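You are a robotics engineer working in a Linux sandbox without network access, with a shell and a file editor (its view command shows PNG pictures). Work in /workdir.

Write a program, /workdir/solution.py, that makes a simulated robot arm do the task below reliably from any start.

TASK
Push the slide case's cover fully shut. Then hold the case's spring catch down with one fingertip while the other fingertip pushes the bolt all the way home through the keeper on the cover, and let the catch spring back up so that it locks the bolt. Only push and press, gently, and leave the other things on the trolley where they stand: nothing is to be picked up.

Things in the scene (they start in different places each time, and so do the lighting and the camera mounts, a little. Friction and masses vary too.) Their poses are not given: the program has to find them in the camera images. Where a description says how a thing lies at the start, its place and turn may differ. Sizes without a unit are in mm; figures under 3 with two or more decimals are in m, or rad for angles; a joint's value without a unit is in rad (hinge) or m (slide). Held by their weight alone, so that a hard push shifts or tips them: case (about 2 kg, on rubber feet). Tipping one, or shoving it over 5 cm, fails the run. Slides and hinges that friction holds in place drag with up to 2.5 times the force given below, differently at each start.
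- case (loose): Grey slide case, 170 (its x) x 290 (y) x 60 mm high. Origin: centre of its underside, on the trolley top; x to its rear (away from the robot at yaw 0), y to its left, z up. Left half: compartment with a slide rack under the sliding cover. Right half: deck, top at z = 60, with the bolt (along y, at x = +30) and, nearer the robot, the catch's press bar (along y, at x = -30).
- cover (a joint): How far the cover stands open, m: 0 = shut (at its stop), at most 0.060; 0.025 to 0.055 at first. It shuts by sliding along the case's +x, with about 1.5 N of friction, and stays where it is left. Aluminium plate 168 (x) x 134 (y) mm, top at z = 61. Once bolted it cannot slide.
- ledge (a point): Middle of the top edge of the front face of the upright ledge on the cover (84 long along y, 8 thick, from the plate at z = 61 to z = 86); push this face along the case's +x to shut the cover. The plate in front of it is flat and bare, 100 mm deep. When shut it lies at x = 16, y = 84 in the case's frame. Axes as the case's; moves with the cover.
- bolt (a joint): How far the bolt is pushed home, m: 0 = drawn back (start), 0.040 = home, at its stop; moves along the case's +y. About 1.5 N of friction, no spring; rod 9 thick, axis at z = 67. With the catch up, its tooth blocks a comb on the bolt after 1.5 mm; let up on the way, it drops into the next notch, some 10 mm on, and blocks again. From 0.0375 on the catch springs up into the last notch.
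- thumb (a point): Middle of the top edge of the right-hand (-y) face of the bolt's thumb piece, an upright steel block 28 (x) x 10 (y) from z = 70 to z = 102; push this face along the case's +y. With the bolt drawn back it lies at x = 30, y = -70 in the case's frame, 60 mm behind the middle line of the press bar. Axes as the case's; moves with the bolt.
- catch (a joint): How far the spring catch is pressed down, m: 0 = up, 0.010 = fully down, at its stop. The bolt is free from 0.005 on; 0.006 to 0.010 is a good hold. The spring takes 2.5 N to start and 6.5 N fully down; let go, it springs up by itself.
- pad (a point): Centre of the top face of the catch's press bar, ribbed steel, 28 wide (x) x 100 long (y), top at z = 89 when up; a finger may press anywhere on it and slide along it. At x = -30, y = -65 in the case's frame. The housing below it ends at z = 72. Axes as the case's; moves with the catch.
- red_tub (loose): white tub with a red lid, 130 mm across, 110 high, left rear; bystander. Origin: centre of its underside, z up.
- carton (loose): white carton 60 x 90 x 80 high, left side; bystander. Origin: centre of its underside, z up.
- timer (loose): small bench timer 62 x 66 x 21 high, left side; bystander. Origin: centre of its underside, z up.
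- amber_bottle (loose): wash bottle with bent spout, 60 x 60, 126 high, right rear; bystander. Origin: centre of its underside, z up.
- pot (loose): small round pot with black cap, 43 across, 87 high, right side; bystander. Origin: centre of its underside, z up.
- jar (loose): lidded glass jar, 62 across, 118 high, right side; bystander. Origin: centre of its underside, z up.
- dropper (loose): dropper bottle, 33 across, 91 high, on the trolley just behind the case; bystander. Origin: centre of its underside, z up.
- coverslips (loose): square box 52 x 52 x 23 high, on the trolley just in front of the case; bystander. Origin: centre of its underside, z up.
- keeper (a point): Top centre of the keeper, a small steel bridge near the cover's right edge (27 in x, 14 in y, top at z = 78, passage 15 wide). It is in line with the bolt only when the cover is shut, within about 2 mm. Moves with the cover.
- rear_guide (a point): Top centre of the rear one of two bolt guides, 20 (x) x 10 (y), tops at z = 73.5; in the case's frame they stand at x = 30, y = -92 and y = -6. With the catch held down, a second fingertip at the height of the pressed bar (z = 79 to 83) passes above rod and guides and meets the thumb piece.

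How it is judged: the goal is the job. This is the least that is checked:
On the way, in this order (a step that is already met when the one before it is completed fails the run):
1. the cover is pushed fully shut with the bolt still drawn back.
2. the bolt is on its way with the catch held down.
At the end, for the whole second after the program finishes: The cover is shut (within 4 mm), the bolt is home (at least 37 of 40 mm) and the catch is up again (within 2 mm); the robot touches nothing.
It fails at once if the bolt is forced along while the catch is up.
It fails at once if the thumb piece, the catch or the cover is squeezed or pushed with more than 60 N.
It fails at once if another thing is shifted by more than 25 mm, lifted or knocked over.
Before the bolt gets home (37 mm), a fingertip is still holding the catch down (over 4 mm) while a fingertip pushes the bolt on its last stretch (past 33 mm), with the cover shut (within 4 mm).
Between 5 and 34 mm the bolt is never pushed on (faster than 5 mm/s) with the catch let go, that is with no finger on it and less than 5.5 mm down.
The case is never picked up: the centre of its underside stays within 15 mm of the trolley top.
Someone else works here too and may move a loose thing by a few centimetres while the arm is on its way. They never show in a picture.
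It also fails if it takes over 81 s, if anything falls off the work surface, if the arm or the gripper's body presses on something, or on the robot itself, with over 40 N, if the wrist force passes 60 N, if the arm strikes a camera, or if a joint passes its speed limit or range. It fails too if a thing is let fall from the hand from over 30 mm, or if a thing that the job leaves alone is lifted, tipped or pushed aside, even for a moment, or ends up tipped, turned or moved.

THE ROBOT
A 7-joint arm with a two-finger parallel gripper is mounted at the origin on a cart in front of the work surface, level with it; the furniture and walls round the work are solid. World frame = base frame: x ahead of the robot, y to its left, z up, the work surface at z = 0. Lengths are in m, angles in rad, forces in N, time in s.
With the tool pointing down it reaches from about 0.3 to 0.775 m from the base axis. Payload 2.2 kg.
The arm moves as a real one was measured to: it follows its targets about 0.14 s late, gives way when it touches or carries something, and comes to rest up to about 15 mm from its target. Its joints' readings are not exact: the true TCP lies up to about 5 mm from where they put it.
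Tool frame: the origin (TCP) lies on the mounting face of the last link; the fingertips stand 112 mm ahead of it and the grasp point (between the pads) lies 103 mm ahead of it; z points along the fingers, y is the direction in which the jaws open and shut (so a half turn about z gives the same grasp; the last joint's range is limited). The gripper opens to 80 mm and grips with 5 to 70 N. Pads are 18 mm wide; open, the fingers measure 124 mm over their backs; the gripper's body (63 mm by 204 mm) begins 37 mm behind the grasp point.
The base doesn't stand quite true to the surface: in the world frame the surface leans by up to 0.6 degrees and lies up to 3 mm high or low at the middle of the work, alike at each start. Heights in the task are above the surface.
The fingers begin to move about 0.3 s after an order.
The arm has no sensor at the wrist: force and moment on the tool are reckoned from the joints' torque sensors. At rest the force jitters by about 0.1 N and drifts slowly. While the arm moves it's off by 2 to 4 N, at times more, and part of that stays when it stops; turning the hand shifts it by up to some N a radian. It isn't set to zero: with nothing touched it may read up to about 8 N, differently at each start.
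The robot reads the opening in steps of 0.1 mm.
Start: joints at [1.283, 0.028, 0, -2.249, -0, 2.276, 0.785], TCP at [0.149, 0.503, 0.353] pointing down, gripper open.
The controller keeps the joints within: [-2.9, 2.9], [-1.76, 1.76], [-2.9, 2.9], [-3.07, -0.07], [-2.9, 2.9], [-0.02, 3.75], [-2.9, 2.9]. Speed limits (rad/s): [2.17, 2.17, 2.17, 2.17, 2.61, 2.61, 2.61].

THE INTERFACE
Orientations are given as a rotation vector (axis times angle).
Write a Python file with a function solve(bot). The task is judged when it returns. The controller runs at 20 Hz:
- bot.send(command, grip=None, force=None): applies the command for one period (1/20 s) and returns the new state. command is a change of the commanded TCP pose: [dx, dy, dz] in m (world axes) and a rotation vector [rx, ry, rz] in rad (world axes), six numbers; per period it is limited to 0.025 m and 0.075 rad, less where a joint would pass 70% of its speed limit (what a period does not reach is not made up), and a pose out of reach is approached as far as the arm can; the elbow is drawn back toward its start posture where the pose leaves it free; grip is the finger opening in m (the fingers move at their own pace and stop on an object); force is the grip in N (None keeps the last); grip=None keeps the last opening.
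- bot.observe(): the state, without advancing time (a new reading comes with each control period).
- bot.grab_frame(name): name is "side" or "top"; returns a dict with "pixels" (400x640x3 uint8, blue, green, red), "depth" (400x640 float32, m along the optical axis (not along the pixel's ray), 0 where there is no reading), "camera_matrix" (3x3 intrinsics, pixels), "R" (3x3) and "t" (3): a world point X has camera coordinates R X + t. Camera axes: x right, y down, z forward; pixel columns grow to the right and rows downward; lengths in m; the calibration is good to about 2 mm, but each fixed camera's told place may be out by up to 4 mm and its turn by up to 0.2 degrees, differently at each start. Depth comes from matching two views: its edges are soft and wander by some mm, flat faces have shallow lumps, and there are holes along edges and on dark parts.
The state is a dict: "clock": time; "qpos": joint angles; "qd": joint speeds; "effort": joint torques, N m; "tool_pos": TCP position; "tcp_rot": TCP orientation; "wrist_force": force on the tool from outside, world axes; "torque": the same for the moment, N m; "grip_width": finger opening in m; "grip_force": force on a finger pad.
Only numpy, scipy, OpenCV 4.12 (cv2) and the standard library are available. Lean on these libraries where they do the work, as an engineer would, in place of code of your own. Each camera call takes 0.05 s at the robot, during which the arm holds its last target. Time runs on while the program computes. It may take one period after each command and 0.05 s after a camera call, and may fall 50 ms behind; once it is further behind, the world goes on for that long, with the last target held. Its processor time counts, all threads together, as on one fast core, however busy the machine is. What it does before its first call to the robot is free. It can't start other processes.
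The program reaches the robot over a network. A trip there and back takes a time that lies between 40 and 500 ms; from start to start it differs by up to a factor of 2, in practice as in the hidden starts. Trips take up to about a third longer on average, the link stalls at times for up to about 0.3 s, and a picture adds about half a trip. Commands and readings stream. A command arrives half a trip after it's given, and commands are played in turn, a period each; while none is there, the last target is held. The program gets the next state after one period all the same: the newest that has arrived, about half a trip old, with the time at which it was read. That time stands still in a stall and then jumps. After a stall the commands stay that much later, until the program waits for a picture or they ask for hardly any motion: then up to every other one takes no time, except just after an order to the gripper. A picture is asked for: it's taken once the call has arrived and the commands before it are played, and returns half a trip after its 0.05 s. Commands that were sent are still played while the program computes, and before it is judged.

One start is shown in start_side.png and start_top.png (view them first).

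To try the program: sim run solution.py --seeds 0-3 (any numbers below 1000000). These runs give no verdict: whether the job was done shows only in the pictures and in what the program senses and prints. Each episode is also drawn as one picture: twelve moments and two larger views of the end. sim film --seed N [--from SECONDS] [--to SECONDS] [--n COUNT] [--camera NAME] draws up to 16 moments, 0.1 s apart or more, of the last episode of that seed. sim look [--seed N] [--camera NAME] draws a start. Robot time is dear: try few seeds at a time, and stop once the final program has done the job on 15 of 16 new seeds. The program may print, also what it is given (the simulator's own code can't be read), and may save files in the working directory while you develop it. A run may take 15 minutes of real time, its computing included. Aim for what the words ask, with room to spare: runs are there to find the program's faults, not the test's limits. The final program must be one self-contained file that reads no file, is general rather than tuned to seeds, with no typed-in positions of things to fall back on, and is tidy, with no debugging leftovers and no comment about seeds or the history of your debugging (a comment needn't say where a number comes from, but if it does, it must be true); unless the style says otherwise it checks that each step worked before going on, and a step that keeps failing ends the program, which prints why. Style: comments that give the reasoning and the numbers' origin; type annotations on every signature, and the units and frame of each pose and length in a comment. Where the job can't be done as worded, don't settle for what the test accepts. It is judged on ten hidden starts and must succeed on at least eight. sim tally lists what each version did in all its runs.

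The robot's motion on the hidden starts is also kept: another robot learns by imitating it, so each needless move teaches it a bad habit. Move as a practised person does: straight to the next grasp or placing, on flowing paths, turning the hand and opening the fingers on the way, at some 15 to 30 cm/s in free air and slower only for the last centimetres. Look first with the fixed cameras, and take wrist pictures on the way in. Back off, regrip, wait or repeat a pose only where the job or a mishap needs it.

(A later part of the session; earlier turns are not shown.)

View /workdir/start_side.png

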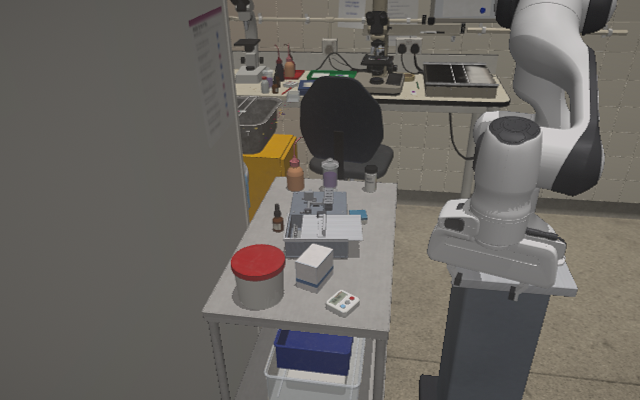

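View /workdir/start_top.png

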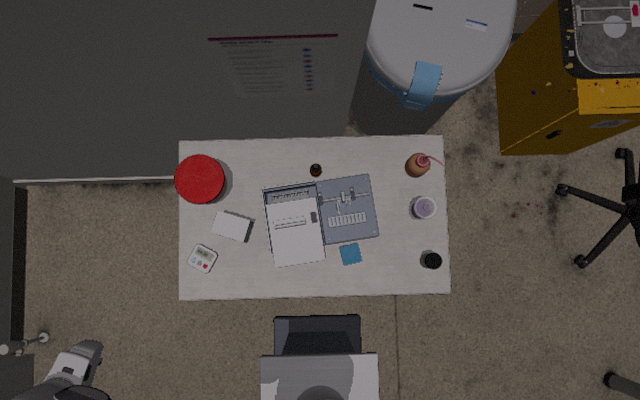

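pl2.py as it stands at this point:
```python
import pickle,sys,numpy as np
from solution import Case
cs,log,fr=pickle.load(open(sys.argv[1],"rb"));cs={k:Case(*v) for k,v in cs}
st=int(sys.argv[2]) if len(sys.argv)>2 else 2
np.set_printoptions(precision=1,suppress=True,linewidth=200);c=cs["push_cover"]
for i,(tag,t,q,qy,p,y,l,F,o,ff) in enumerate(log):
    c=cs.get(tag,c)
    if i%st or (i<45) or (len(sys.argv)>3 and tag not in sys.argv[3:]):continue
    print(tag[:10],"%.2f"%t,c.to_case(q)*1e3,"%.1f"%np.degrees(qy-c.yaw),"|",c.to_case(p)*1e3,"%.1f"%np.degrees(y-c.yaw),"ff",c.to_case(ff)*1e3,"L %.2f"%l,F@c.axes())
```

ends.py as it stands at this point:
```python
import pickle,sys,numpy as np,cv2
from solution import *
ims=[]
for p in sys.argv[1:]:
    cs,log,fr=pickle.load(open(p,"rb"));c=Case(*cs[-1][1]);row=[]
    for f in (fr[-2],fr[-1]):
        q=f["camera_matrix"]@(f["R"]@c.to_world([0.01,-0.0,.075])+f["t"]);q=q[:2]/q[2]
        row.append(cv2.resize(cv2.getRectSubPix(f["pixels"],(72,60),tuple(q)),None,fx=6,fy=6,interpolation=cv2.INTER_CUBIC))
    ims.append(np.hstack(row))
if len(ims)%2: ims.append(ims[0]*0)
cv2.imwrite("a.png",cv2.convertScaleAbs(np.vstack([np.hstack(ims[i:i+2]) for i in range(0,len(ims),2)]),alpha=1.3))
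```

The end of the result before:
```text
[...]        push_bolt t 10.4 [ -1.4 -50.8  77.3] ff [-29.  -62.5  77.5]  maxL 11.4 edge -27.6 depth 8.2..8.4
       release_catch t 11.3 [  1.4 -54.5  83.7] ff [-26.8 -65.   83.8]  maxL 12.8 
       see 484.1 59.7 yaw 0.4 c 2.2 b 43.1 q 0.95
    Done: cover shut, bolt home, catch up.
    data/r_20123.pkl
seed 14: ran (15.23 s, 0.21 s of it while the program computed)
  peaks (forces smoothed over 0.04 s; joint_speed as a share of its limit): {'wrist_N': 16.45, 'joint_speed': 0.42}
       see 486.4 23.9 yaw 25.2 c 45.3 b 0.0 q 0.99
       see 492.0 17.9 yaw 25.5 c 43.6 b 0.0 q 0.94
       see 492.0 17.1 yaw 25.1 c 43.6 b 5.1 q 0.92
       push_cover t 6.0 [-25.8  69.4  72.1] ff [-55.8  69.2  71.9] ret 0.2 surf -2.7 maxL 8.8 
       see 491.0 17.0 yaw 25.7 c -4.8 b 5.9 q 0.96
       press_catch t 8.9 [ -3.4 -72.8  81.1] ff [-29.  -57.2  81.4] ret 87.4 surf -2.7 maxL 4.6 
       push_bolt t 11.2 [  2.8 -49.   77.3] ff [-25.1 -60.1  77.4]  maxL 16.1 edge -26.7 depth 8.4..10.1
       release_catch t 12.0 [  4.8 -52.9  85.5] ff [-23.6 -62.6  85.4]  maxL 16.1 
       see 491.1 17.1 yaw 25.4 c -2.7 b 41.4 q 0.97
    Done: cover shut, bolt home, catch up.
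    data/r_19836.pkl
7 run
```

```bash
cd /workdir; python3 pl2.py data/r_559.pkl 2 | sed -n '1,75p'; echo; python3 pl2.py data/r_13777.pkl 2 push_bolt;echo; python3 pl2.py data/r_8476.pkl 3 push_bolt; python3 ends.py data/r_{8476,13777,3239,559,16993,20123,19836}.pkl
```

View /workdir/a.png

```text
start 2.94 [-81.7  76.5 122.7] -1.0 | [-118.8   80.6  134.9] -1.1 ff [-148.8   81.2  134.7] L 0.00 [ 0.6 -0.1  1. ]
start 3.04 [-79.   75.3 122. ] -1.0 | [-100.7   72.6  129.4] -1.2 ff [-130.7   73.3  129.2] L 0.00 [-0.1  0.3  0.2]
push_cover 3.37 [-78.4  76.  119.2] -1.0 | [-80.4  68.8 120.4] -1.3 ff [-110.4   69.4  120.1] L 0.00 [-0.2 -0.8 -0. ]
push_cover 3.47 [-77.4  77.2 111.9] -0.9 | [-80.8  70.4 120.6] -1.2 ff [-110.8   71.   120.2] L 0.00 [ 0.5 -0.3  0.3]
push_cover 3.57 [-76.9  77.8 104.1] -0.8 | [-81.7  71.7 120.2] -1.0 ff [-111.7   72.3  119.9] L 0.00 [ 0.5 -0.9  0.9]
push_cover 3.67 [-76.8  77.9  96.2] -0.8 | [-83.   72.6 117.8] -0.9 ff [-112.9   73.1  117.6] L 0.00 [ 0.2 -0.8  1.6]
push_cover 3.77 [-76.5  77.9  88.4] -0.7 | [-83.5  72.9 112.5] -0.9 ff [-113.5   73.3  112.4] L 0.00 [1.2 0.4 1.1]
push_cover 3.87 [-75.4  77.9  80.6] -0.5 | [-83.3  72.9 104.8] -0.9 ff [-113.3   73.3  104.8] L 0.00 [ 0.2 -0.1  1.5]
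push_cover 3.97 [-71.5  77.9  74.1] -0.4 | [-83.   72.7  95.9] -0.9 ff [-113.    73.1   95.9] L 0.00 [-0.   0.5  2.5]
push_cover 4.07 [-63.9  77.9  72.6] -0.3 | [-82.4  72.6  87.1] -0.9 ff [-112.4   73.    87.1] L 0.00 [-0.3 -0.9  1.6]
push_cover 4.17 [-56.   77.9  72.6] -0.2 | [-80.4  72.6  79.5] -0.8 ff [-110.4   73.    79.5] L 0.00 [ 0.1 -0.3  1.7]
push_cover 4.27 [-48.1  77.9  72.6] -0.1 | [-75.5  72.6  74.7] -0.7 ff [-105.5   72.9   74.7] L 0.00 [-0.9  0.   1. ]
push_cover 4.37 [-40.3  77.9  72.6] -0.1 | [-67.2  73.   73.2] -0.7 ff [-97.2  73.3  73.1] L 0.00 [ 0.4 -1.1  0.5]
push_cover 4.47 [-32.5  77.9  72.6] -0.0 | [-58.   73.3  73.4] -0.7 ff [-88.   73.7  73.1] L 0.00 [-0.1  0.1  1.3]
push_cover 4.57 [-28.4  77.9  72.6] 0.0 | [-51.4  73.5  73.6] -0.7 ff [-81.4  73.8  73.4] L 3.77 [-3.1 -1.3  2.4]
push_cover 4.67 [-27.2  77.9  72.3] 0.0 | [-46.4  73.5  73.9] -0.7 ff [-76.4  73.9  73.8] L 3.60 [-3.3 -1.   1.7]
push_cover 4.77 [-26.   77.9  71.9] 0.0 | [-41.4  73.6  73.9] -0.8 ff [-71.4  74.   74. ] L 3.63 [-3.  -0.7  1.7]
push_cover 4.87 [-24.8  77.9  71.5] 0.0 | [-37.8  73.7  73.9] -0.9 ff [-67.8  74.2  73.9] L 3.69 [-3.1 -1.   2.9]
push_cover 4.97 [-23.6  77.9  71.2] 0.0 | [-35.6  73.8  73.9] -1.0 ff [-65.6  74.4  73.9] L 3.71 [-3.2 -1.3  2.5]
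push_cover 5.07 [-22.4  77.9  70.8] 0.0 | [-34.2  73.9  73.9] -1.1 ff [-64.2  74.5  74. ] L 3.75 [-3.6 -1.5  3.1]
push_cover 5.17 [-21.2  77.9  70.4] 0.0 | [-33.1  73.9  73.9] -1.1 ff [-63.1  74.5  74. ] L 3.79 [-3.6 -2.3  3. ]
push_cover 5.27 [-20.   77.9  70. ] 0.0 | [-32.   73.9  73.9] -1.0 ff [-62.   74.4  74. ] L 3.83 [-3.4 -2.   3.2]
push_cover 5.37 [-18.8  77.9  69.6] 0.0 | [-30.8  73.8  73.9] -1.0 ff [-60.8  74.3  74. ] L 3.87 [-4.1 -2.2  3.3]
push_cover 5.47 [-17.6  77.9  69.2] 0.0 | [-29.4  73.8  73.9] -0.9 ff [-59.4  74.3  73.9] L 3.92 [-4.2 -2.7  3.3]
push_cover 5.57 [-16.4  77.9  68.9] 0.0 | [-28.1  73.8  73.9] -0.8 ff [-58.1  74.2  73.9] L 3.96 [-4.  -2.7  3.5]
push_cover 5.67 [-15.2  77.9  68.5] 0.0 | [-26.7  73.7  73.8] -0.8 ff [-56.7  74.1  73.9] L 4.00 [-3.8 -2.6  4.3]
push_cover 5.77 [-14.   77.9  68.1] 0.0 | [-26.1  73.7  73.9] -0.7 ff [-56.1  74.1  74. ] L 6.36 [-5.3 -3.7  5.8]
free 5.87 [-17.9  77.8  69.5] -0.2 | [-26.1  73.6  74. ] -0.6 ff [-56.1  74.   74.2] L 6.40 [-4.9 -3.6  5.2]
free 5.97 [-29.8  76.6  76.2] -1.4 | [-26.1  73.6  74.1] -0.6 ff [-56.1  73.9  74.3] L 7.16 [-5.4 -3.7  5.8]
free 6.07 [-40.2  71.8  91.8] -3.6 | [-26.2  73.6  74. ] -0.5 ff [-56.2  73.9  74.3] L 6.47 [-4.7 -4.6  6.9]
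free 6.17 [-40.7  62.8 111.4] -6.6 | [-26.7  74.1  74.1] -1.0 ff [-56.7  74.7  74.4] L 0.04 [ 0.5 -1.1  0.9]
free 6.27 [-34.3  46.4 123.7] -10.2 | [-28.5  74.7  76.3] -2.5 ff [-58.5  76.   76.6] L 0.00 [-0.4 -0.1 -0.3]
free 6.37 [-24.4  27.4 127.5] -14.1 | [-29.4  72.9  86.1] -4.8 ff [-59.3  75.4  86.2] L 0.00 [-0.3  0.5 -0.8]
free 6.47 [-14.8   7.9 127.4] -18.1 | [-27.3  64.5 101.7] -7.7 ff [-57.   68.5 101.8] L 0.00 [-0.5  1.6 -0.8]
free 6.57 [ -8.2 -12.9 126.6] -22.0 | [-20.7  47.6 116.3] -11.1 ff [-50.1  53.4 116.2] L 0.00 [-1.8  1.1  1.3]
free 6.67 [ -4.3 -34.2 125.4] -25.6 | [-11.6  24.9 124.2] -14.9 ff [-40.6  32.7 124. ] L 0.00 [-0.9  0.3  0.9]
free 6.77 [ -2.7 -51.8 124.1] -28.6 | [ -3.3   0.1 125. ] -18.7 ff [-31.7   9.7 124.8] L 0.00 [-0.4  0.1  0.3]
free 6.87 [ -2.2 -63.5 123.2] -30.8 | [  1.9 -24.3 122. ] -22.3 ff [-25.8 -12.9 121.8] L 0.00 [-0.2  0.3  0. ]
free 6.97 [ -2.2 -69.  122.7] -32.1 | [  4.4 -45.4 118.4] -25.5 ff [-22.7 -32.5 118.4] L 0.00 [-0.7 -0.   1. ]
press_catc 7.28 [ -2.1 -75.  122.7] -31.9 | [  5.9 -77.3 114.2] -30.3 ff [-20.  -62.2 114.2] L 0.00 [-1.   0.3  0.8]
press_catc 7.38 [ -8.  -75.4 121.5] -32.0 | [  5.5 -77.4 114.8] -30.5 ff [-20.3 -62.1 114.8] L 0.00 [-0.5  0.2  1. ]
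press_catc 7.48 [-13.3 -75.7 113.8] -32.1 | [  5.  -77.3 115.1] -30.7 ff [-20.8 -62.  115.2] L 0.00 [ 0.1 -0.1  1. ]
press_catc 7.58 [-15.6 -75.7 104.9] -32.2 | [  2.6 -77.  114.4] -30.8 ff [-23.1 -61.7 114.4] L 0.00 [ 0.6 -0.9  1.3]
press_catc 7.68 [-16.8 -75.9  99.6] -32.2 | [ -2.1 -76.5 110.7] -31.0 ff [-27.9 -61.1 110.7] L 0.00 [ 0.2 -0.3  1.7]
press_catc 7.78 [-17.  -76.2  96.6] -32.2 | [ -7.8 -76.  104.7] -31.0 ff [-33.5 -60.5 104.7] L 0.00 [ 0.9 -1.2  0.8]
press_catc 7.88 [-16.1 -76.6  93.6] -32.2 | [-12.9 -75.7  99.5] -31.1 ff [-38.6 -60.2  99.6] L 0.00 [ 0.   0.4 -0.3]
press_catc 7.98 [-14.8 -77.2  90.6] -32.2 | [-15.8 -75.9  96.5] -31.1 ff [-41.5 -60.4  96.5] L 0.00 [-0.3 -0.6  0.6]
press_catc 8.08 [-13.5 -77.8  87.6] -32.2 | [-16.6 -76.6  95. ] -31.2 ff [-42.2 -61.   95.1] L 0.00 [-0.   0.1  1. ]
press_catc 8.18 [-12.3 -78.4  84.6] -32.2 | [-16.1 -77.5  93.6] -31.3 ff [-41.8 -61.9  93.7] L 0.00 [0.7 0.1 1.3]
press_catc 8.28 [-11.1 -78.9  81.6] -32.2 | [-15.8 -78.5  91.3] -31.5 ff [-41.4 -62.9  91.5] L 0.00 [ 0.9 -1.2  2.2]
press_catc 8.38 [-10.  -79.1  78.6] -32.2 | [-15.7 -79.5  88.3] -31.6 ff [-41.2 -63.8  88.5] L 0.00 [-0.5 -1.3  1.4]
press_catc 8.48 [ -9.4 -79.1  76.2] -32.2 | [-15.6 -79.6  85.8] -31.6 ff [-41.2 -63.9  86. ] L 2.95 [-1.3 -0.2  3.6]
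press_catc 8.58 [ -9.4 -79.1  74.8] -32.2 | [-15.6 -79.7  84.5] -31.7 ff [-41.2 -63.9  84.7] L 3.43 [-2.  -0.3  4. ]
press_catc 8.68 [ -9.4 -79.1  73.5] -32.2 | [-15.6 -79.7  83.5] -31.7 ff [-41.2 -63.9  83.8] L 3.81 [-2.3 -0.3  4.2]
press_catc 8.78 [ -9.4 -79.1  72.5] -32.2 | [-15.7 -79.7  82.6] -31.8 ff [-41.2 -63.9  82.9] L 4.15 [-2.8 -0.6  4.5]
press_catc 8.88 [ -9.4 -79.1  71.6] -32.2 | [-15.7 -79.7  81.8] -31.8 ff [-41.2 -63.9  82.1] L 4.45 [-2.6 -1.   4.9]
push_bolt 8.98 [ -9.  -78.5  71.2] -30.8 | [-15.7 -79.7  81.2] -31.8 ff [-41.2 -63.9  81.5] L 4.72 [-2.6 -1.3  5.4]
push_bolt 9.08 [ -8.2 -77.   71. ] -27.5 | [-15.7 -79.7  80.6] -31.9 ff [-41.2 -63.8  80.9] L 4.93 [-2.5 -1.9  5.8]
push_bolt 9.18 [ -7.2 -74.9  70.9] -23.2 | [-15.6 -79.5  80.3] -31.5 ff [-41.2 -63.8  80.6] L 5.06 [-2.1 -2.6  6.2]
push_bolt 9.28 [ -6.4 -72.8  70.9] -18.9 | [-15.1 -78.5  80.3] -29.5 ff [-41.2 -63.8  80.6] L 5.05 [-1.4 -1.7  5.9]
push_bolt 9.38 [ -5.8 -70.7  70.8] -14.6 | [-14.2 -76.8  80.5] -26.1 ff [-41.1 -63.6  80.7] L 5.02 [-2.1 -1.   6.7]
push_bolt 9.48 [ -5.3 -68.5  70.7] -10.3 | [-13.2 -74.8  80.5] -22.1 ff [-41.  -63.5  80.6] L 5.05 [-2.5 -2.1  5.4]
push_bolt 9.58 [ -5.  -66.2  70.6] -6.0 | [-12.4 -72.6  80.3] -18.0 ff [-40.9 -63.3  80.4] L 5.14 [-1.5 -1.6  5.6]
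push_bolt 9.68 [ -4.8 -64.   70.6] -1.7 | [-11.7 -70.5  80.1] -13.8 ff [-40.9 -63.3  80.2] L 9.10 [-2.9 -1.5  8.1]
push_bolt 9.78 [ -4.8 -61.8  70.6] 2.6 | [-11.6 -68.7  80.2] -9.8 ff [-41.1 -63.6  80.3] L 9.10 [-2.1 -0.9  7. ]
push_bolt 9.88 [ -5.  -59.5  70.6] 6.9 | [-11.3 -66.8  80.1] -5.6 ff [-41.1 -63.8  80.2] L 9.14 [-4.1 -2.6  7.5]
push_bolt 9.98 [ -5.4 -57.3  70.6] 11.2 | [-10.9 -64.8  80.1] -1.4 ff [-40.9 -64.   80.1] L 9.23 [-3.2 -3.   6.2]
push_bolt 10.08 [ -5.8 -55.3  70.6] 15.1 | [-10.3 -62.9  80.1] 2.8 ff [-40.3 -64.3  80. ] L 9.24 [-1.  -1.7  6.3]
push_bolt 10.18 [ -6.3 -53.8  70.6] 18.2 | [ -9.8 -61.   80. ] 6.9 ff [-39.6 -64.6  79.9] L 9.31 [ 0.5 -3.1  7.3]
push_bolt 10.28 [ -6.7 -52.7  70.6] 20.3 | [ -9.7 -59.1  80. ] 10.8 ff [-39.1 -64.7  79.9] L 9.32 [ 0.7 -1.9  7.3]
push_bolt 10.38 [ -6.9 -52.   70.6] 21.7 | [ -9.7 -57.4  79.9] 14.2 ff [-38.8 -64.7  79.8] L 9.31 [-0.2 -0.9  5.5]
push_bolt 10.48 [ -7.1 -51.5  70.6] 22.8 | [ -9.9 -56.1  79.9] 16.7 ff [-38.6 -64.7  79.8] L 9.28 [ 0.2 -1.1  5.7]
push_bolt 10.58 [ -7.4 -50.9  70.6] 24.0 | [-10.1 -55.2  80. ] 18.6 ff [-38.5 -64.7  79.8] L 9.26 [ 0.3 -2.4  5.5]
push_bolt 10.68 [ -7.6 -50.4  70.6] 25.1 | [-10.3 -54.5  80. ] 20.0 ff [-38.5 -64.7  79.8] L 9.25 [ 0.8 -2.5  5.5]
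push_bolt 10.78 [ -7.9 -49.9  70.6] 26.3 | [-10.4 -53.8  80. ] 21.2 ff [-38.4 -64.7  79.8] L 9.23 [ 1.3 -3.   5.1]

push_bolt 8.43 [ -1.5 -77.1  71.3] -31.8 | [ -4.7 -73.9  81.4] -31.4 ff [-30.3 -58.3  81.7] L 4.70 [-3.2  0.5  3.5]
push_bolt 8.53 [ -0.8 -76.1  71. ] -29.4 | [ -4.7 -73.9  80.7] -31.4 ff [-30.3 -58.3  81. ] L 4.99 [-3.2  0.1  3.6]
push_bolt 8.62 [  0.1 -74.2  71. ] -25.3 | [ -4.6 -73.9  80.2] -31.5 ff [-30.2 -58.2  80.4] L 5.21 [-3.6 -0.2  4.3]
push_bolt 8.72 [  1.  -72.1  71. ] -21.0 | [ -4.5 -73.6  79.8] -30.8 ff [-30.2 -58.2  80.1] L 5.34 [-3.1  0.1  4.7]
push_bolt 8.82 [  1.7 -70.   71. ] -16.7 | [ -3.8 -72.3  79.5] -28.4 ff [-30.2 -58.1  79.8] L 5.47 [-2.5 -0.2  4.6]
push_bolt 8.93 [  2.3 -67.8  71. ] -12.4 | [ -2.8 -70.5  79.2] -24.8 ff [-30.1 -57.9  79.4] L 5.63 [-1.7 -1.   4. ]
push_bolt 9.03 [  2.7 -65.6  71. ] -8.1 | [ -1.9 -68.3  78.8] -20.8 ff [-29.9 -57.7  79. ] L 5.78 [-2.5  0.   4.1]
push_bolt 9.12 [  2.9 -63.4  71. ] -3.8 | [ -1.1 -66.3  78.5] -16.7 ff [-29.8 -57.6  78.7] L 8.01 [-3.7 -0.6  6.6]
push_bolt 9.22 [  3.  -61.1  71. ] 0.5 | [ -0.5 -64.4  78.2] -12.6 ff [-29.8 -57.9  78.4] L 8.13 [-3.7 -0.7  7.8]
push_bolt 9.32 [  2.9 -58.9  71. ] 4.8 | [  0.2 -62.6  77.9] -8.4 ff [-29.5 -58.2  78.2] L 8.35 [-4.7  1.6  5.8]
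push_bolt 9.43 [  2.7 -56.7  71. ] 8.9 | [  0.8 -60.7  77.8] -4.2 ff [-29.1 -58.5  78. ] L 12.15 [-6.5  1.6 10.1]
push_bolt 9.53 [  2.3 -55.   71. ] 12.2 | [  1.4 -58.9  77.7] -0.0 ff [-28.6 -58.9  77.9] L 14.03 [-7.2  1.  11.1]
push_bolt 9.62 [  2.  -53.7  71. ] 14.8 | [  1.9 -57.   77.7] 4.1 ff [-28.  -59.1  77.9] L 13.90 [-6.7  1.3 10.9]
push_bolt 9.72 [  1.8 -52.8  71. ] 16.6 | [  2.3 -55.4  77.7] 7.7 ff [-27.4 -59.4  77.9] L 14.09 [-7.   1.9 11.1]
push_bolt 9.82 [  1.6 -52.2  71. ] 17.8 | [  2.5 -54.   77.7] 10.7 ff [-26.9 -59.6  78. ] L 13.94 [-6.3  2.5 11.7]
push_bolt 9.93 [  1.4 -51.6  71. ] 18.9 | [  2.6 -53.   77.8] 13.1 ff [-26.6 -59.7  78. ] L 13.34 [-5.9  2.1 10.6]
push_bolt 10.03 [  1.2 -51.   71. ] 20.1 | [  2.6 -52.2  77.8] 14.7 ff [-26.4 -59.9  78. ] L 12.89 [-5.7  2.3  8.8]
push_bolt 10.12 [  1.  -50.5  71. ] 21.2 | [  2.6 -51.6  77.8] 16.1 ff [-26.2 -59.9  78. ] L 12.88 [-5.8  1.7  9.9]
push_bolt 10.22 [  0.8 -49.9  71. ] 22.4 | [  2.5 -51.1  77.8] 17.3 ff [-26.1 -60.   78. ] L 12.75 [-5.7  1.9 10.1]
push_bolt 10.32 [  0.5 -49.4  71. ] 23.5 | [  2.5 -50.6  77.8] 18.5 ff [-26.  -60.1  78. ] L 12.66 [-5.3  1.9  9.7]
push_bolt 10.43 [  0.3 -48.8  71. ] 24.7 | [  2.4 -50.1  77.8] 19.6 ff [-25.9 -60.2  78. ] L 12.65 [-5.1  1.8  9.6]
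push_bolt 10.53 [  0.  -48.3  71. ] 25.8 | [  2.4 -49.8  77.8] 20.6 ff [-25.7 -60.4  78. ] L 15.02 [-3.1  0.7  7. ]
push_bolt 10.62 [ -0.2 -47.8  71. ] 27.0 | [  2.9 -50.4  78. ] 21.6 ff [-25.  -61.4  78.2] L 11.87 [-1.  -0.5  2.5]
push_bolt 10.72 [ -0.5 -47.2  71. ] 28.1 | [  3.3 -51.   78.2] 22.7 ff [-24.4 -62.5  78.2] L 12.11 [ 0.4 -1.   1.4]
push_bolt 10.82 [ -0.8 -46.7  71. ] 29.3 | [  3.6 -51.6  78.3] 23.7 ff [-23.9 -63.6  78.3] L 12.67 [ 0.9 -1.4  2. ]
push_bolt 10.93 [ -1.1 -46.2  71. ] 30.4 | [  3.9 -52.1  78.3] 24.7 ff [-23.3 -64.7  78.3] L 13.23 [ 1.2 -1.5  1.9]
push_bolt 11.03 [ -1.4 -45.7  71. ] 31.6 | [  4.2 -52.7  78.4] 25.8 ff [-22.8 -65.8  78.3] L 13.77 [ 1.8 -2.1  1.1]
push_bolt 11.12 [ -1.7 -45.1  71. ] 32.7 | [  4.6 -53.3  78.5] 26.8 ff [-22.2 -66.8  78.4] L 14.24 [ 1.6 -3.1  1.4]
push_bolt 11.22 [ -2.1 -44.6  71. ] 33.8 | [  4.9 -53.8  78.6] 27.9 ff [-21.6 -67.9  78.5] L 14.67 [ 2.3 -3.5  1.2]

push_bolt 8.94 [ -0.7 -77.3  67.5] -31.8 | [ -7.  -77.   77.5] -31.6 ff [-32.6 -61.2  77.8] L 4.69 [-1.8  1.9  5.5]
push_bolt 9.09 [  0.4 -75.4  67.2] -27.5 | [ -7.  -77.   76.7] -31.6 ff [-32.6 -61.2  77. ] L 5.00 [-1.1  0.8  5.9]
push_bolt 9.24 [  1.8 -72.3  67.1] -21.0 | [ -6.8 -76.5  76.3] -30.7 ff [-32.6 -61.2  76.6] L 5.15 [-1.2 -0.1  5.6]
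push_bolt 9.39 [  2.8 -69.1  67.1] -14.6 | [ -5.6 -74.1  76.5] -26.3 ff [-32.4 -60.8  76.8] L 5.10 [-1.1  0.5  5.3]
push_bolt 9.54 [  3.5 -65.8  67. ] -8.1 | [ -4.1 -70.8  76.6] -20.4 ff [-32.2 -60.3  76.8] L 5.09 [-1.9  0.9  3.5]
push_bolt 9.69 [  3.7 -62.4  66.9] -1.7 | [ -2.9 -67.2  76.5] -14.1 ff [-32.  -59.9  76.7] L 5.15 [-0.5 -0.7  5.2]
push_bolt 9.84 [  3.6 -59.   66.9] 4.8 | [ -2.3 -64.1  76.5] -7.9 ff [-32.  -60.   76.6] L 8.66 [-0.5 -0.8  6.1]
push_bolt 9.99 [  3.2 -55.8  66.8] 10.9 | [ -1.8 -61.3  76.5] -1.7 ff [-31.8 -60.4  76.6] L 8.70 [ 0.1 -1.2  4.5]
push_bolt 10.14 [  2.7 -53.5  66.8] 15.5 | [ -1.2 -58.4  76.5] 4.5 ff [-31.1 -60.8  76.6] L 8.70 [ 0.3 -2.   5. ]
push_bolt 10.29 [  2.3 -52.2  66.8] 18.1 | [ -0.9 -55.9  76.6] 10.0 ff [-30.4 -61.1  76.7] L 8.63 [ 1.4 -1.8  5.6]
push_bolt 10.44 [  2.  -51.3  66.7] 19.9 | [ -0.7 -54.2  76.6] 13.9 ff [-29.8 -61.4  76.7] L 8.57 [ 1.2 -2.   5.3]
push_bolt 10.59 [  1.6 -50.5  66.6] 21.6 | [ -0.5 -53.1  76.7] 16.4 ff [-29.3 -61.6  76.8] L 8.55 [ 1.6 -1.7  5.5]
push_bolt 10.74 [  1.3 -49.7  66.6] 23.3 | [ -0.5 -52.4  76.7] 18.3 ff [-29.  -61.8  76.8] L 8.54 [ 2.4 -2.3  5.6]
push_bolt 10.89 [  0.9 -48.8  66.5] 25.0 | [ -0.4 -51.7  76.7] 20.1 ff [-28.6 -62.   76.8] L 8.54 [ 2.6 -2.7  5. ]
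push_bolt 11.04 [  0.5 -48.   66.4] 26.7 | [ -0.4 -51.   76.7] 21.8 ff [-28.2 -62.1  76.8] L 8.55 [ 2.  -1.5  6.1]
push_bolt 11.19 [  0.1 -47.2  66.3] 28.5 | [ -0.3 -50.4  76.7] 23.5 ff [-27.8 -62.3  76.8] L 8.55 [ 1.9 -0.9  4.8]
push_bolt 11.34 [ -0.3 -46.4  66.3] 30.2 | [ -0.2 -49.8  76.7] 25.2 ff [-27.4 -62.5  76.7] L 8.57 [ 2.2 -1.1  5. ]
push_bolt 11.49 [ -0.8 -45.7  66.2] 31.9 | [ -0.2 -49.2  76.6] 26.9 ff [-26.9 -62.7  76.7] L 8.58 [ 2.3 -1.5  4. ]
push_bolt 11.64 [ -1.3 -44.9  66.1] 33.6 | [  0.2 -49.3  76.7] 28.4 ff [-26.1 -63.6  76.7] L 11.21 [ 4.6 -3.4  3.4]
```

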